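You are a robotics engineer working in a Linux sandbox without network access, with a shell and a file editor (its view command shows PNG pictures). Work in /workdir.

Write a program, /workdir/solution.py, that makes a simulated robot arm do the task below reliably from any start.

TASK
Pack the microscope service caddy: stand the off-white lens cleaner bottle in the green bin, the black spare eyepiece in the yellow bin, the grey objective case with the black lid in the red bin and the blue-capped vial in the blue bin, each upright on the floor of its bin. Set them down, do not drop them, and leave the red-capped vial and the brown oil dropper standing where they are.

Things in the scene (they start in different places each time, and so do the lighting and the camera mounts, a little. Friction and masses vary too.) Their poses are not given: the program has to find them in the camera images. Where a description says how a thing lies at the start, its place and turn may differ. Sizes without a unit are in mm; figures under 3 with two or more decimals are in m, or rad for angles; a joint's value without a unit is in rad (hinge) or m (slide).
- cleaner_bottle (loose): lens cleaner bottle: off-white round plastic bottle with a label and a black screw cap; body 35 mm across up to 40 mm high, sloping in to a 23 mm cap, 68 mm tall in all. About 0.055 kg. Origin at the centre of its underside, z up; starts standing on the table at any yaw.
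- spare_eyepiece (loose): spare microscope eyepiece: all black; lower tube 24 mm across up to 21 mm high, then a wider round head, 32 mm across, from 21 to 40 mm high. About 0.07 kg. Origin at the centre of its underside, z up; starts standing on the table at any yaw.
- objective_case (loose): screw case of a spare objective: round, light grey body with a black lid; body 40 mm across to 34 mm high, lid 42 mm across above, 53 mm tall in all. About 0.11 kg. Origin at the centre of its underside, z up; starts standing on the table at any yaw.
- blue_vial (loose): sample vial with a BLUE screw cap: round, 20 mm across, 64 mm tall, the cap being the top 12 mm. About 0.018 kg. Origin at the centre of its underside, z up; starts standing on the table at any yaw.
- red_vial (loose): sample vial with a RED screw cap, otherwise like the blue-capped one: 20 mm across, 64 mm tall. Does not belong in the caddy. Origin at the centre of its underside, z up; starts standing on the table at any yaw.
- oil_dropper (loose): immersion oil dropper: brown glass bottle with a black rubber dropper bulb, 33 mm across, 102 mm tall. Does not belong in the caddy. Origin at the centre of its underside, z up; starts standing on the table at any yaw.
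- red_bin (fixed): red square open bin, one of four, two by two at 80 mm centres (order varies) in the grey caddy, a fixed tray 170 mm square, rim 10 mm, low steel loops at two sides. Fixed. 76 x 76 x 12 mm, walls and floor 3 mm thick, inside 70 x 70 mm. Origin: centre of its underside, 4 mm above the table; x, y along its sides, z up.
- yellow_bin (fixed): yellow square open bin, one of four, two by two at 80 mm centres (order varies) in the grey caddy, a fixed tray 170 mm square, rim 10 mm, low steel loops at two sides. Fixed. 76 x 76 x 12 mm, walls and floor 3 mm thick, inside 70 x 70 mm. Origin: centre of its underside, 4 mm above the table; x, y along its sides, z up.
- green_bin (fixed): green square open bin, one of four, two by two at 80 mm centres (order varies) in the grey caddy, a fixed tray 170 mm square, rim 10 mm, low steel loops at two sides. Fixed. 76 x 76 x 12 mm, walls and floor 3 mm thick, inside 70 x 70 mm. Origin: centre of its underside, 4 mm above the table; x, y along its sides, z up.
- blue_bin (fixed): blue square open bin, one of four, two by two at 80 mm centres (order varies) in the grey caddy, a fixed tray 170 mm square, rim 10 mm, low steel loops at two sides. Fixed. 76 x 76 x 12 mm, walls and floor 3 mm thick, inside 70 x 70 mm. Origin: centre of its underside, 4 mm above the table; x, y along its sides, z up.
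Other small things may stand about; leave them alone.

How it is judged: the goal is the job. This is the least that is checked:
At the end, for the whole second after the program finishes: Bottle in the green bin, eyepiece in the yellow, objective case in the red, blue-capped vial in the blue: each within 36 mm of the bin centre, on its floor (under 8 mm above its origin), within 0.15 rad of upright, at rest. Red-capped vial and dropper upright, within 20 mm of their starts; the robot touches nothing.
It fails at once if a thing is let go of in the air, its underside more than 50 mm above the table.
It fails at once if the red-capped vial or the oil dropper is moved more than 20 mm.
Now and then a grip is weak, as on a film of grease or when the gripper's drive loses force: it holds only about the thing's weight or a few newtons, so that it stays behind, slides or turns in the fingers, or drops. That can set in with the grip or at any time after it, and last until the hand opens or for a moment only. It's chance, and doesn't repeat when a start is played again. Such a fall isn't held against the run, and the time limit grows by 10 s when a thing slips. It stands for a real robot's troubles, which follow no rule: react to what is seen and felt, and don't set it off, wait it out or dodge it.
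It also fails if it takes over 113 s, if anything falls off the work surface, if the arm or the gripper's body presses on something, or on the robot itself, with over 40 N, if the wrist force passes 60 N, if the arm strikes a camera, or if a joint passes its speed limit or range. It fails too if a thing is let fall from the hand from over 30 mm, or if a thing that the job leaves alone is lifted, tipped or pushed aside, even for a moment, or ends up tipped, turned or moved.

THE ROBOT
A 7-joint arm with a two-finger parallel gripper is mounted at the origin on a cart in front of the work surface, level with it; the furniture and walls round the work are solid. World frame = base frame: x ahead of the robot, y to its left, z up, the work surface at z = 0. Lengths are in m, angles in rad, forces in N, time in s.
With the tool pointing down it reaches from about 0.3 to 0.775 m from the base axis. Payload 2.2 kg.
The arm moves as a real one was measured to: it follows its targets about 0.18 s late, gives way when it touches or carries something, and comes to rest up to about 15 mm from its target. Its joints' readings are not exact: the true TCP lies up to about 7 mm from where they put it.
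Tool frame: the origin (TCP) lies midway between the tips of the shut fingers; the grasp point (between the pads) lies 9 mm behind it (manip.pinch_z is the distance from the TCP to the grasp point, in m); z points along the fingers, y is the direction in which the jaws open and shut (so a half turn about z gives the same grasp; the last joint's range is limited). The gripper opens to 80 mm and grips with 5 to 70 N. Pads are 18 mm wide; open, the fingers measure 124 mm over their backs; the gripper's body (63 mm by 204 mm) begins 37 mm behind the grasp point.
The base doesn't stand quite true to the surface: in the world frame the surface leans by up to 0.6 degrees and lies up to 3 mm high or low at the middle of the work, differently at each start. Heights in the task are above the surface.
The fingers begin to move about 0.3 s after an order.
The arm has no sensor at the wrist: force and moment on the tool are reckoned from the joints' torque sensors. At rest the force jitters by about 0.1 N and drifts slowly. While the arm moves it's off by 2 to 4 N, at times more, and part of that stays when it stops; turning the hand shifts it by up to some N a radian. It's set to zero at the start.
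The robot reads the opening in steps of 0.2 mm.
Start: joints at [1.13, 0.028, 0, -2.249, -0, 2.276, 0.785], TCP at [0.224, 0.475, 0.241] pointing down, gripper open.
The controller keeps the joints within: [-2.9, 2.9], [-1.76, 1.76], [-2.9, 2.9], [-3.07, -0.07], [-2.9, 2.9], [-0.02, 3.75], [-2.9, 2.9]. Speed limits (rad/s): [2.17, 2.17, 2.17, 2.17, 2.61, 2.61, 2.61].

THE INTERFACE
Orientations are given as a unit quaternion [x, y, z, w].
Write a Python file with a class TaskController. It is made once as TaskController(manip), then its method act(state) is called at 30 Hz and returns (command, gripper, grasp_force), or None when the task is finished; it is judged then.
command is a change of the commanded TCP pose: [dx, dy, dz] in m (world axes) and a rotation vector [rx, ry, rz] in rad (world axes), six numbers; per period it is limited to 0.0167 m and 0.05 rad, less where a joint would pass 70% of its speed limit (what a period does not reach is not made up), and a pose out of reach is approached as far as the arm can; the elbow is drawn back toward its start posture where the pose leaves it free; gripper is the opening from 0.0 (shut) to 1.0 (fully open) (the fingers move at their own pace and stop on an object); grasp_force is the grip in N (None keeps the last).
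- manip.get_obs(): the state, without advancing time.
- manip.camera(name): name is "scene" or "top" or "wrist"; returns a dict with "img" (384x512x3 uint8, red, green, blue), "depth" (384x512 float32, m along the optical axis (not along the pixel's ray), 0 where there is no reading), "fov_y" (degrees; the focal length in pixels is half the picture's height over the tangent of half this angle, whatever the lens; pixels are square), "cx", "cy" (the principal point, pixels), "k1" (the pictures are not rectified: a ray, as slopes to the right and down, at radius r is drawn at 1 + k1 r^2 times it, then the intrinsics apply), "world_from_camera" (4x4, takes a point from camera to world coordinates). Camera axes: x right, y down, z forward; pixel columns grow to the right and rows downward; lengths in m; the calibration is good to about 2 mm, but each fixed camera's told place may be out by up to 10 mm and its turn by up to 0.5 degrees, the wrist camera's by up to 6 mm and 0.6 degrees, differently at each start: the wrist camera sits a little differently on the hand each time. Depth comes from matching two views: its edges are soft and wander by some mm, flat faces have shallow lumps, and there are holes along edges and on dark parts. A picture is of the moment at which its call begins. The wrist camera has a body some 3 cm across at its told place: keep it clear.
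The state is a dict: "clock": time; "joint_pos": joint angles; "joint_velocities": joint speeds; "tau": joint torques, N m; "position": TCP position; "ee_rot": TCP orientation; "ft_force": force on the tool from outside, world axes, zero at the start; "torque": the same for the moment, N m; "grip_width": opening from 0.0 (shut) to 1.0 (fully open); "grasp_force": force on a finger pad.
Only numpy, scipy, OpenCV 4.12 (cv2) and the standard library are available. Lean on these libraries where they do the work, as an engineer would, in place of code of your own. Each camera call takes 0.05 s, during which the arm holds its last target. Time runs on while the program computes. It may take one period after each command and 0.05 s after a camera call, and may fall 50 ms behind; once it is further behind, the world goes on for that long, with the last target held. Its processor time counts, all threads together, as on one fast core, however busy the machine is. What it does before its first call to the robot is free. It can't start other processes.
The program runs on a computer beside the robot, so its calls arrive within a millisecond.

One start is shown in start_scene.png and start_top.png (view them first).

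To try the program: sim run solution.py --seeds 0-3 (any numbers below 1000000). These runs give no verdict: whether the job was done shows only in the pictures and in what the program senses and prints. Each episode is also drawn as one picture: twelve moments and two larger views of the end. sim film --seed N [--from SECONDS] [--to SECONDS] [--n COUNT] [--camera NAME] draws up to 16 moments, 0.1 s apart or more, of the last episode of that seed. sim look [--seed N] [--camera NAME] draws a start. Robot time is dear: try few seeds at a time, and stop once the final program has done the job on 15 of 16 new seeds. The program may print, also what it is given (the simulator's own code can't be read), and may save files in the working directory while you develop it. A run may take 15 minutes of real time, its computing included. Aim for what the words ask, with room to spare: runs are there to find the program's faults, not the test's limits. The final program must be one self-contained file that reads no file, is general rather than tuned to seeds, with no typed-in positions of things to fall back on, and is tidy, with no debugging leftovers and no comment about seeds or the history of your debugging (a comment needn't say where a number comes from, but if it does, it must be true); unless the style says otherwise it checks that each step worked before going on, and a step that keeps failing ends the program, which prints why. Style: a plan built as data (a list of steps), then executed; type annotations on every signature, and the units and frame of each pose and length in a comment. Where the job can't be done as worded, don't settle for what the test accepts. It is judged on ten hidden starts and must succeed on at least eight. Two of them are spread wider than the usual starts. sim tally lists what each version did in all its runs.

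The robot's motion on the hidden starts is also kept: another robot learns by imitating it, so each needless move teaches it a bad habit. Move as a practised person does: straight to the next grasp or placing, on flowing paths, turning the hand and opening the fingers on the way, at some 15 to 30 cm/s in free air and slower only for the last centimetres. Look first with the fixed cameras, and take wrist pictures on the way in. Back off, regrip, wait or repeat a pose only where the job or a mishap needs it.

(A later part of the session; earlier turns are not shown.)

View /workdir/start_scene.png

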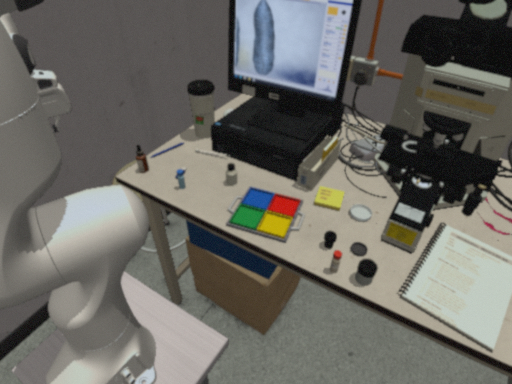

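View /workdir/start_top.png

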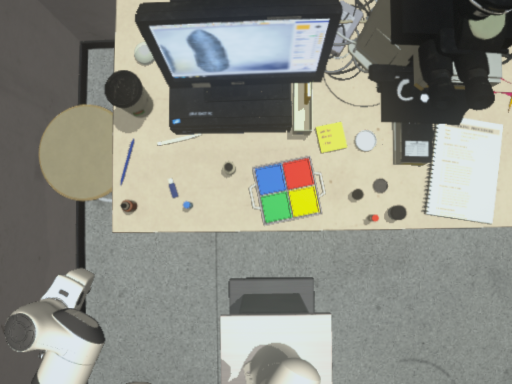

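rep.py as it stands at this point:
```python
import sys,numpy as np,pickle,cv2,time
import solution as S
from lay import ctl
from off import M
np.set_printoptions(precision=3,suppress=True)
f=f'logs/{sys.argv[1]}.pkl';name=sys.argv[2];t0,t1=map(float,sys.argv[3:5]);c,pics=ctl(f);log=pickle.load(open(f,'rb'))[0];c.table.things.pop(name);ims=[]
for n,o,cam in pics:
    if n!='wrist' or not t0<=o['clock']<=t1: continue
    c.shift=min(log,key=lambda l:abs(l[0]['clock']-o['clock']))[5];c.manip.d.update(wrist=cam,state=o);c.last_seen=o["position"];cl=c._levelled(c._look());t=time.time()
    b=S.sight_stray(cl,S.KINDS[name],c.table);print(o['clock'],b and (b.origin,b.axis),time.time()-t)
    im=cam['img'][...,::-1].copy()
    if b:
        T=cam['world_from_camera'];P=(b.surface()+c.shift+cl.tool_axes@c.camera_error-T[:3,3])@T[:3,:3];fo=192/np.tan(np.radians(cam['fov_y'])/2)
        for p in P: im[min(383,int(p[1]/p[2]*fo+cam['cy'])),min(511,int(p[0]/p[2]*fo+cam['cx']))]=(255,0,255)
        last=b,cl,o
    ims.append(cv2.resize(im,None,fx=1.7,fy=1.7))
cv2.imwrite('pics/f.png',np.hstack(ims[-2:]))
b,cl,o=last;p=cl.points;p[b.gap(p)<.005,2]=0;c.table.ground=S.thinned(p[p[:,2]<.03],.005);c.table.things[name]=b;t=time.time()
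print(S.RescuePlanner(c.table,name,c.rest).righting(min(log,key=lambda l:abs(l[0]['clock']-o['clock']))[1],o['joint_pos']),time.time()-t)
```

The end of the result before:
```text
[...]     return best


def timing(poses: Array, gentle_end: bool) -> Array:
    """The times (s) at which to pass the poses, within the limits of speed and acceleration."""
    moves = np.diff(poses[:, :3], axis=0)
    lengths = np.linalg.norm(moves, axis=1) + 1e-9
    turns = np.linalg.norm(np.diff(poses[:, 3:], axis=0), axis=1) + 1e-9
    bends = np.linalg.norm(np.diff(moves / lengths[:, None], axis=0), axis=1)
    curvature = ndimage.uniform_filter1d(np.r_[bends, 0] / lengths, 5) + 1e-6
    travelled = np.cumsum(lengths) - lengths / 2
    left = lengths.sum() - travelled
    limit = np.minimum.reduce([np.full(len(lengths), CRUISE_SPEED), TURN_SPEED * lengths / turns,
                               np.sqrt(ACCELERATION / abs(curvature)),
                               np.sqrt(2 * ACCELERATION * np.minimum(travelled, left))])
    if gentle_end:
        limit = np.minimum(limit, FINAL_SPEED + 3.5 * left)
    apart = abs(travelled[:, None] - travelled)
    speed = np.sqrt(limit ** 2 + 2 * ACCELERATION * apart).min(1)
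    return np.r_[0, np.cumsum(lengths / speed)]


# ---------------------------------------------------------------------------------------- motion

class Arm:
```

```bash
cd /workdir; awk 'length>100{print FILENAME": "FNR}' solution.py; sim run solution.py --seeds 200-207
```

```text
seed 200: ran (24.83 s, 0.17 s of it while the program computed)
  peaks (forces smoothed over 0.04 s; joint_speed as a share of its limit): {'wrist_N': 5.7, 'joint_speed': 0.3}
  printed:
    Packed all four things in 23.5 s.
seed 201: ran (25.57 s, 0.17 s of it while the program computed)
  peaks (forces smoothed over 0.04 s; joint_speed as a share of its limit): {'wrist_N': 5.38, 'joint_speed': 0.47}
  printed:
    Packed all four things in 24.3 s.
seed 202: ran (29.18 s, 0.25 s of it while the program computed)
  peaks (forces smoothed over 0.04 s; joint_speed as a share of its limit): {'wrist_N': 4.23, 'joint_speed': 0.5}
  printed:
    At 3.5 s, objective case: it slipped from the fingers
    Packed all four things in 27.9 s.
seed 203: ran (25.42 s, 0.14 s of it while the program computed)
  peaks (forces smoothed over 0.04 s; joint_speed as a share of its limit): {'wrist_N': 3.87, 'joint_speed': 0.58}
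  printed:
    Packed all four things in 24.1 s.
seed 204: ran (28.12 s, 0.26 s of it while the program computed)
  peaks (forces smoothed over 0.04 s; joint_speed as a share of its limit): {'wrist_N': 6.12, 'joint_speed': 0.48}
  printed:
    At 14.5 s, blue vial: it slipped from the fingers
    Packed all four things in 26.8 s.
seed 205: ran (25.19 s, 0.12 s of it while the program computed)
  peaks (forces smoothed over 0.04 s; joint_speed as a share of its limit): {'wrist_N': 5.22, 'joint_speed': 0.35}
  printed:
    Packed all four things in 23.9 s.
seed 206: ran (34.1 s, 0.4 s of it while the program computed)
  peaks (forces smoothed over 0.04 s; joint_speed as a share of its limit): {'wrist_N': 6.12, 'joint_speed': 0.33}
  printed:
    At 9.3 s, blue vial: it slipped from the fingers
    At 26.1 s, cleaner bottle: it turned in the fingers
    Packed all four things in 32.8 s.
seed 207: ran (27.32 s, 0.19 s of it while the program computed)
  peaks (forces smoothed over 0.04 s; joint_speed as a share of its limit): {'wrist_N': 2.98, 'joint_speed': 0.33}
  printed:
    At 13.8 s, cleaner bottle: it turned in the fingers
    Packed all four things in 26.0 s.
seed 200 drawn, picture: /workdir/pics/film_69_200.png
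seed 201 drawn, picture: /workdir/pics/film_69_201.png
seed 202 drawn, picture: /workdir/pics/film_69_202.png
seed 203 drawn, picture: /workdir/pics/film_69_203.png
seed 204 drawn, picture: /workdir/pics/film_69_204.png
seed 205 drawn, picture: /workdir/pics/film_69_205.png
seed 206 drawn, picture: /workdir/pics/film_69_206.png
seed 207 drawn, picture: /workdir/pics/film_69_207.png
8 run
```

```bash
cd /workdir; cat > ends.py <<'E'
import cv2,sys,glob,numpy as np
ims=[]
for s in sys.argv[1:]:
    im=cv2.imread(sorted(glob.glob(f'pics/film_*_{s}.png'))[-1])[675:];im=cv2.resize(im,None,fx=.75,fy=.75,interpolation=cv2.INTER_AREA);cv2.putText(im,s,(380,25),0,.8,(0,0,255),2);ims.append(im)
cv2.imwrite('pics/f.png',np.vstack([np.hstack(ims[i:i+2]) for i in range(0,len(ims),2)]))
E
python3 ends.py 200 201 202 203 204 205 206 207; sim film --seed 206 --from 25 --to 31 --n 16 --camera wrist; sim film --seed 207 --from 12.8 --to 18 --n 16 --camera wrist; sim tally | tail -2
```

View /workdir/pics/f.png

```text
picture: /workdir/pics/part_1_206.png
picture: /workdir/pics/part_2_207.png
version 7, inj2.py: 2 runs, on seeds 13-14; peak wrist force 6 N, highest fall 1 mm, largest shift of a thing to be left alone 0 mm
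version 8, solution.py as it stands: 8 runs, on seeds 200-207; peak wrist force 6 N, highest fall 0 mm, largest shift of a thing to be left alone 0 mm
```

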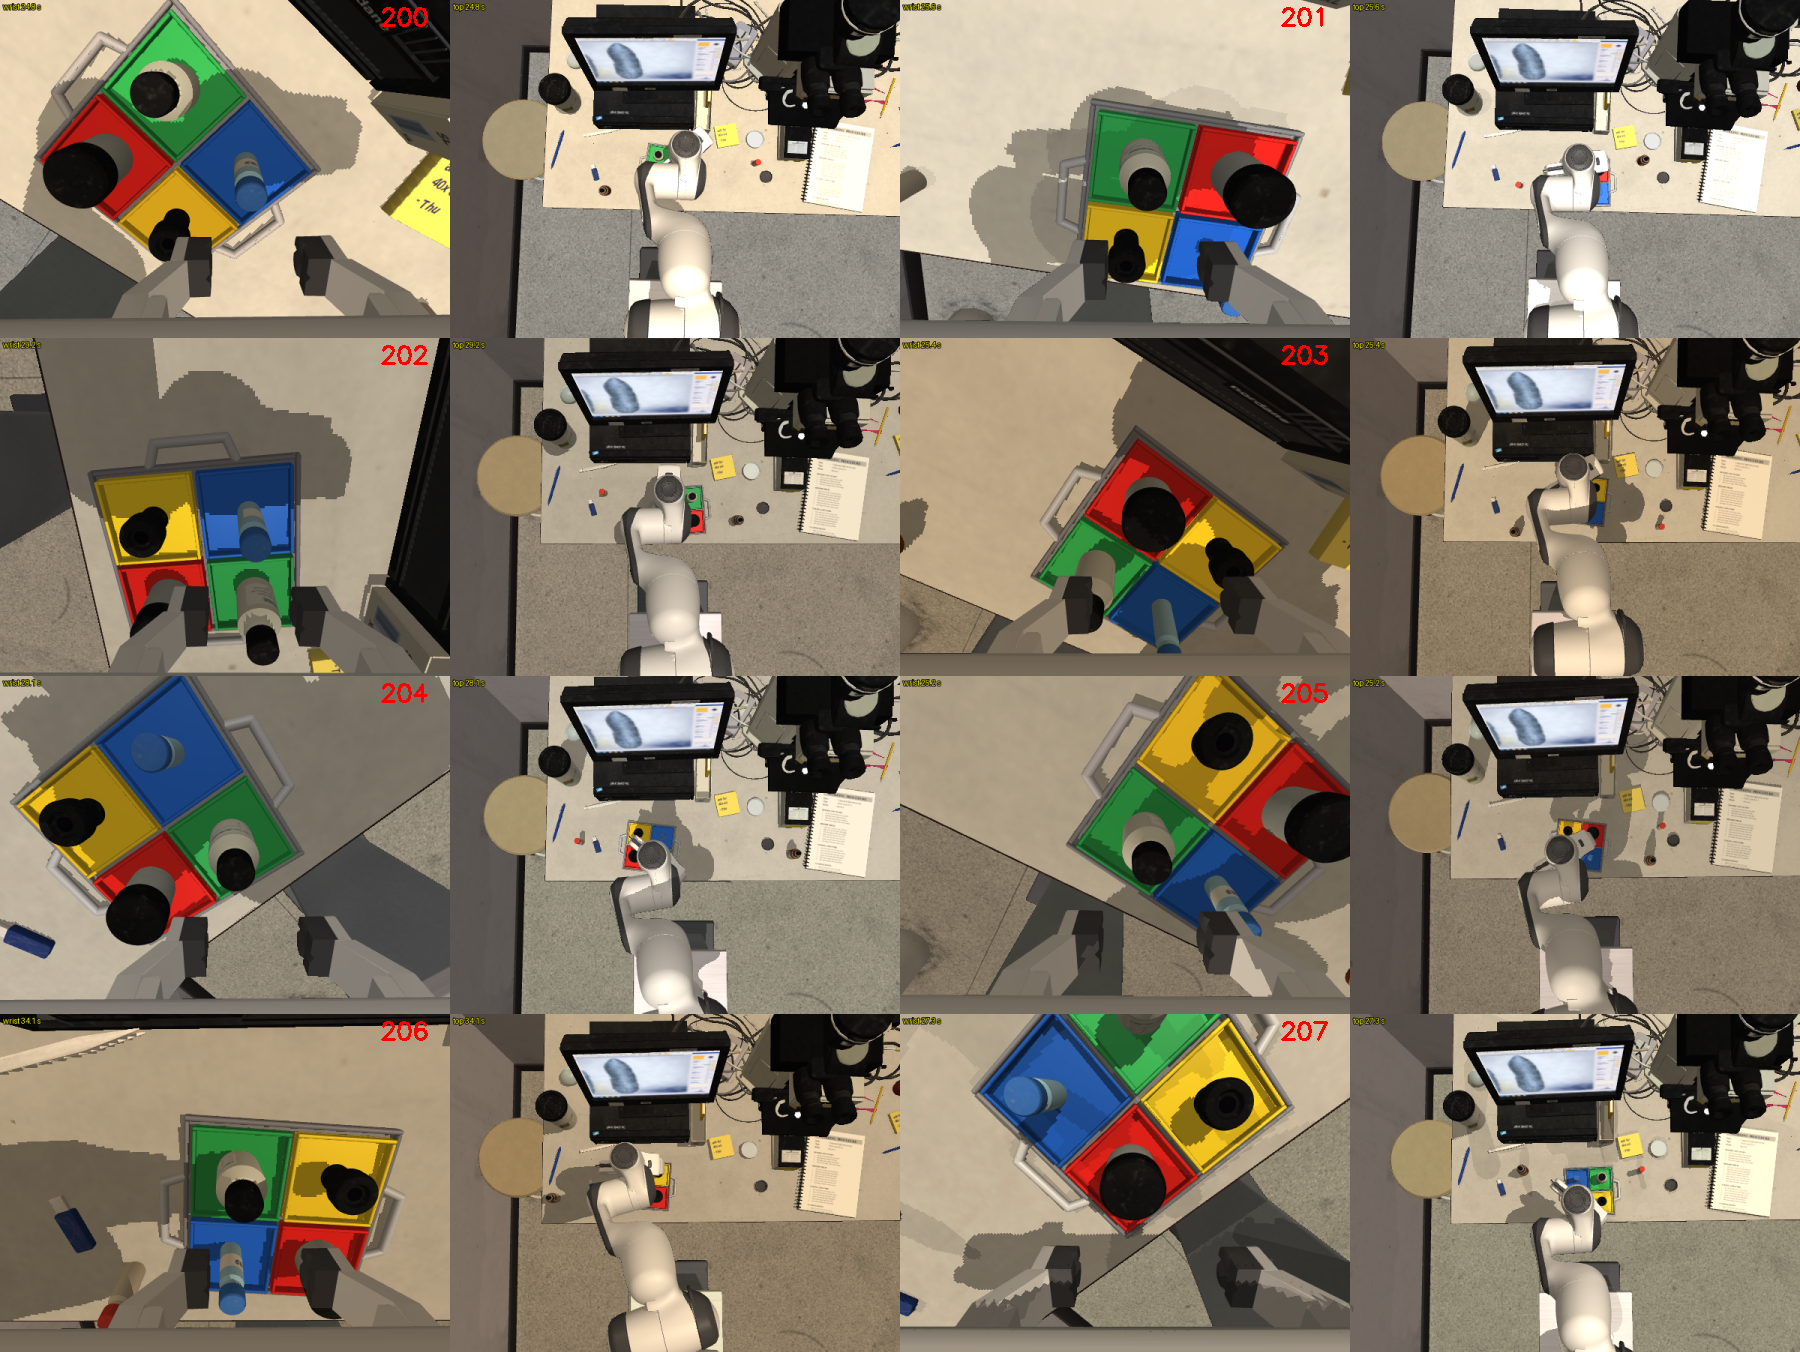

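```bash
cd /workdir && sim run solution.py --seeds 208-215 2>&1 | tail -80; python3 ends.py 208 209 210 211 212 213 214 215; sim tally | tail -30
```

```text
seed 208: ran (23.33 s, 0.13 s of it while the program computed)
  peaks (forces smoothed over 0.04 s; joint_speed as a share of its limit): {'wrist_N': 5.59, 'joint_speed': 0.52}
  printed:
    Packed all four things in 22.0 s.
seed 209: ran (24.12 s, 0.15 s of it while the program computed)
  peaks (forces smoothed over 0.04 s; joint_speed as a share of its limit): {'wrist_N': 7.12, 'joint_speed': 0.43}
  printed:
    Packed all four things in 22.8 s.
seed 210: ran (26.13 s, 0.13 s of it while the program computed)
  peaks (forces smoothed over 0.04 s; joint_speed as a share of its limit): {'wrist_N': 3.74, 'joint_speed': 0.39}
  printed:
    Packed all four things in 24.8 s.
seed 211: ran (26.96 s, 0.16 s of it while the program computed)
  peaks (forces smoothed over 0.04 s; joint_speed as a share of its limit): {'wrist_N': 5.45, 'joint_speed': 0.52}
  printed:
    Packed all four things in 25.7 s.
seed 212: ran (26.77 s, 0.13 s of it while the program computed)
  peaks (forces smoothed over 0.04 s; joint_speed as a share of its limit): {'wrist_N': 6.06, 'joint_speed': 0.28}
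  printed:
    Packed all four things in 25.5 s.
seed 213: ran (23.06 s, 0.12 s of it while the program computed)
  peaks (forces smoothed over 0.04 s; joint_speed as a share of its limit): {'wrist_N': 7.66, 'joint_speed': 0.28}
  printed:
    Packed all four things in 21.8 s.
seed 214: ran (28.14 s, 0.12 s of it while the program computed)
  peaks (forces smoothed over 0.04 s; joint_speed as a share of its limit): {'wrist_N': 4.25, 'joint_speed': 0.33}
  printed:
    At 20.1 s, blue vial: it slipped from the fingers
    Packed all four things in 26.8 s.
seed 215: ran (23.05 s, 0.15 s of it while the program computed)
  peaks (forces smoothed over 0.04 s; joint_speed as a share of its limit): {'wrist_N': 7.7, 'joint_speed': 0.42}
  printed:
    Packed all four things in 21.8 s.
seed 208 drawn, picture: /workdir/pics/film_77_208.png
seed 209 drawn, picture: /workdir/pics/film_77_209.png
seed 210 drawn, picture: /workdir/pics/film_77_210.png
seed 211 drawn, picture: /workdir/pics/film_77_211.png
seed 212 drawn, picture: /workdir/pics/film_77_212.png
seed 213 drawn, picture: /workdir/pics/film_77_213.png
seed 214 drawn, picture: /workdir/pics/film_77_214.png
seed 215 drawn, picture: /workdir/pics/film_77_215.png
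8 run
version 1, cap.py: 8 runs, on seeds 0-7; peak wrist force 0 N, highest fall 0 mm, largest shift of a thing to be left alone 0 mm
version 2, fly.py: 1 runs, on seeds 0; peak wrist force 1 N, highest fall 0 mm, largest shift of a thing to be left alone 0 mm
version 3, dev.py: 11 runs, on seeds 0-9; peak wrist force 14 N, highest fall 0 mm, largest shift of a thing to be left alone 0 mm
version 4, inj.py: 3 runs, on seeds 8-10; peak wrist force 6 N, highest fall 3 mm, largest shift of a thing to be left alone 0 mm
version 5, inj.py: 6 runs, on seeds 8-12; peak wrist force 6 N, highest fall 6 mm, largest shift of a thing to be left alone 0 mm
version 6, cap.py: 30 runs, on seeds 100-129; peak wrist force 0 N, highest fall 0 mm, largest shift of a thing to be left alone 0 mm
version 7, inj2.py: 2 runs, on seeds 13-14; peak wrist force 6 N, highest fall 1 mm, largest shift of a thing to be left alone 0 mm
version 8, solution.py as it stands: 16 runs, on seeds 200-215; peak wrist force 8 N, highest fall 0 mm, largest shift of a thing to be left alone 0 mm
```

View /workdir/pics/f.png

```bash
cd /workdir && grep -nE "open\(|seed|import |print\(" solution.py; wc -l solution.py
```

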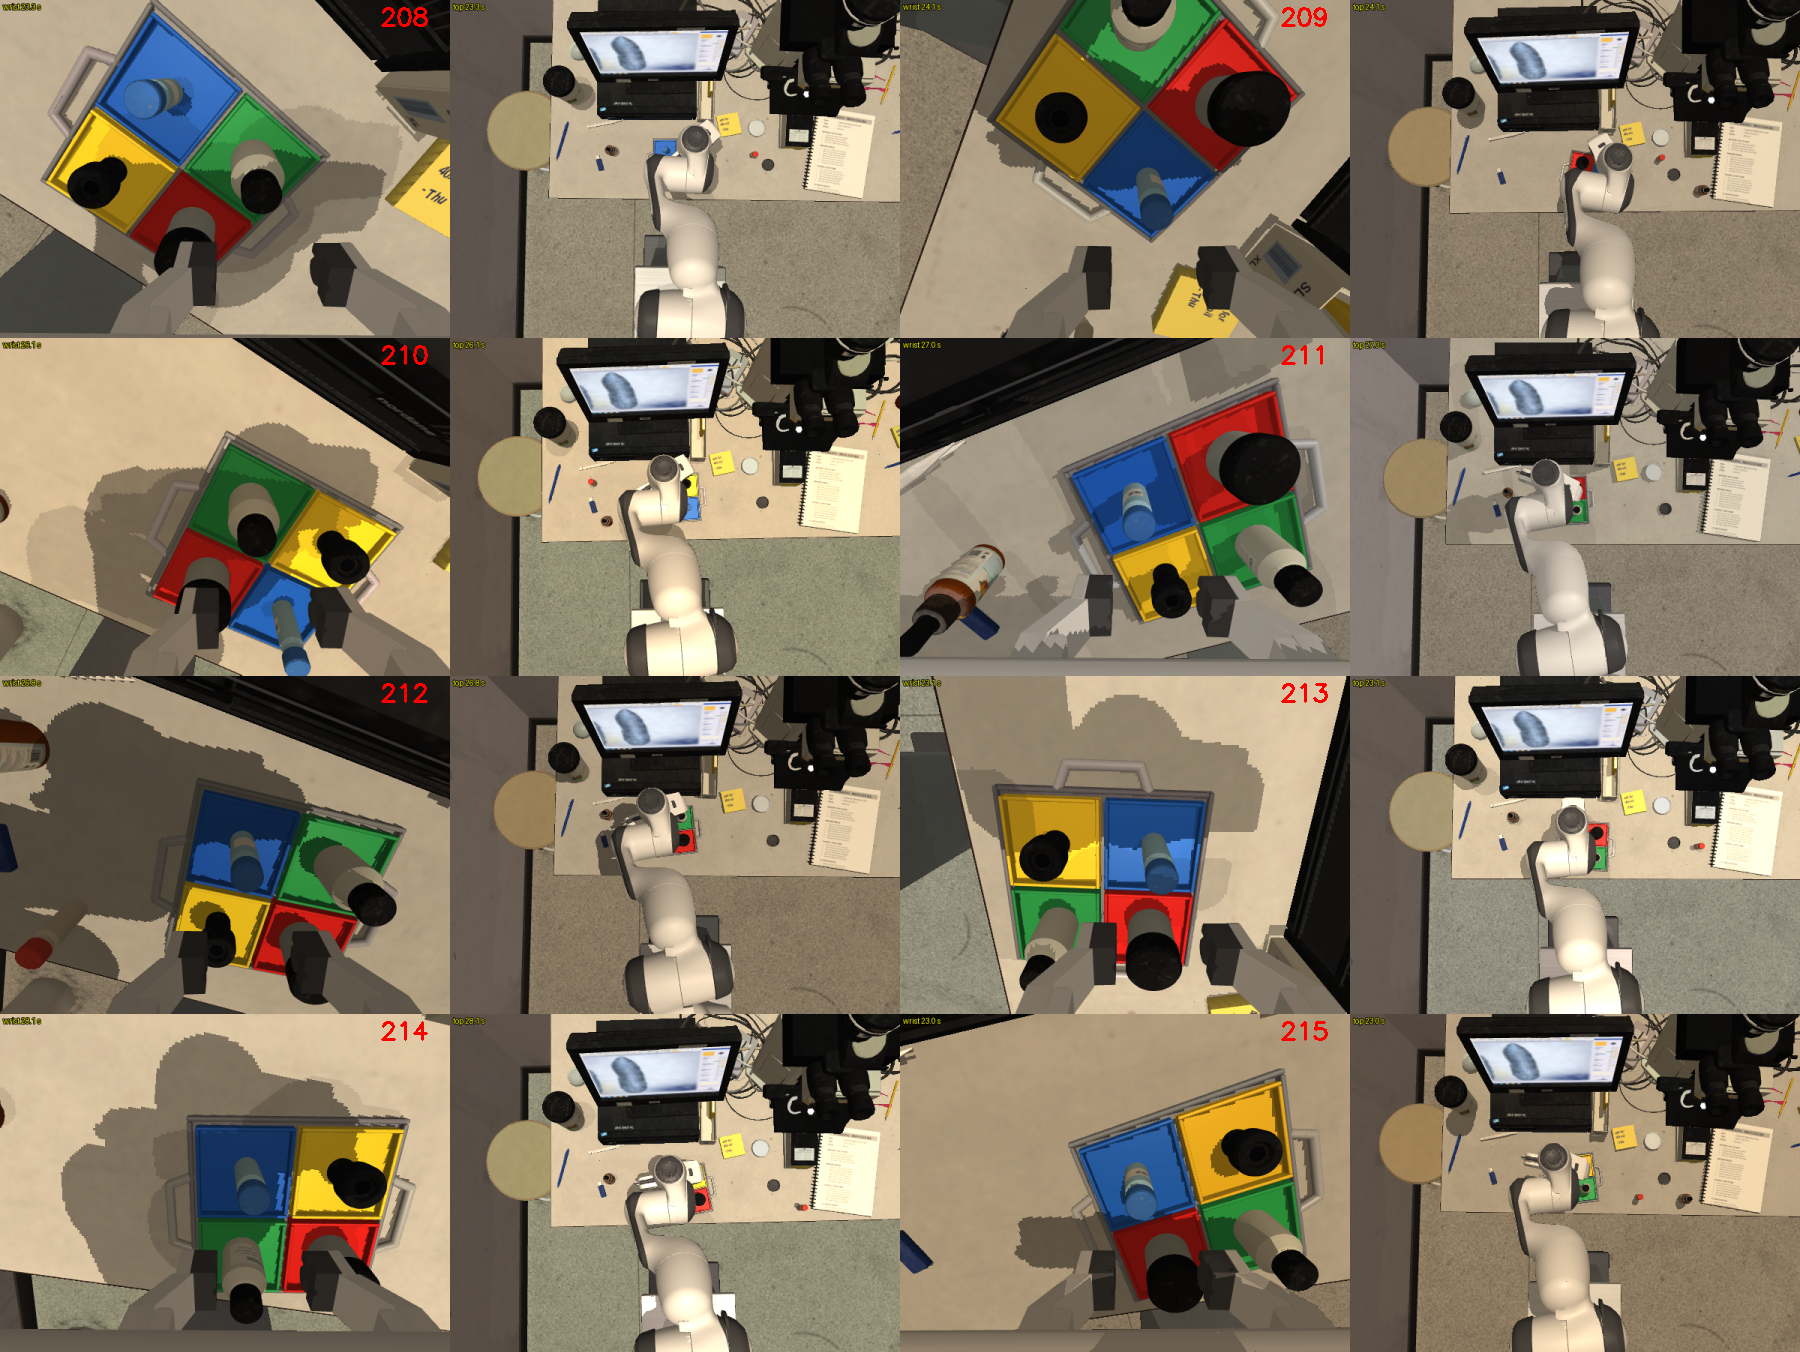

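```text
16:from __future__ import annotations
18:import itertools
19:from collections import Counter, deque
20:from dataclasses import dataclass, replace
21:from typing import Any, Generator, Iterator
23:import cv2
24:import numpy as np
25:from scipy import ndimage
26:from scipy.optimize import least_squares, linear_sum_assignment
27:from scipy.spatial import cKDTree
28:from scipy.spatial.transform import Rotation
1160:            print(f"Packed all four things in {state['clock']:.1f} s.")
1163:            print(f"Stopped at {state['clock']:.1f} s. {reason}")
1184:        print(f"At {self.arm.state['clock']:.1f} s, {mishap}")
1536 solution.py
```

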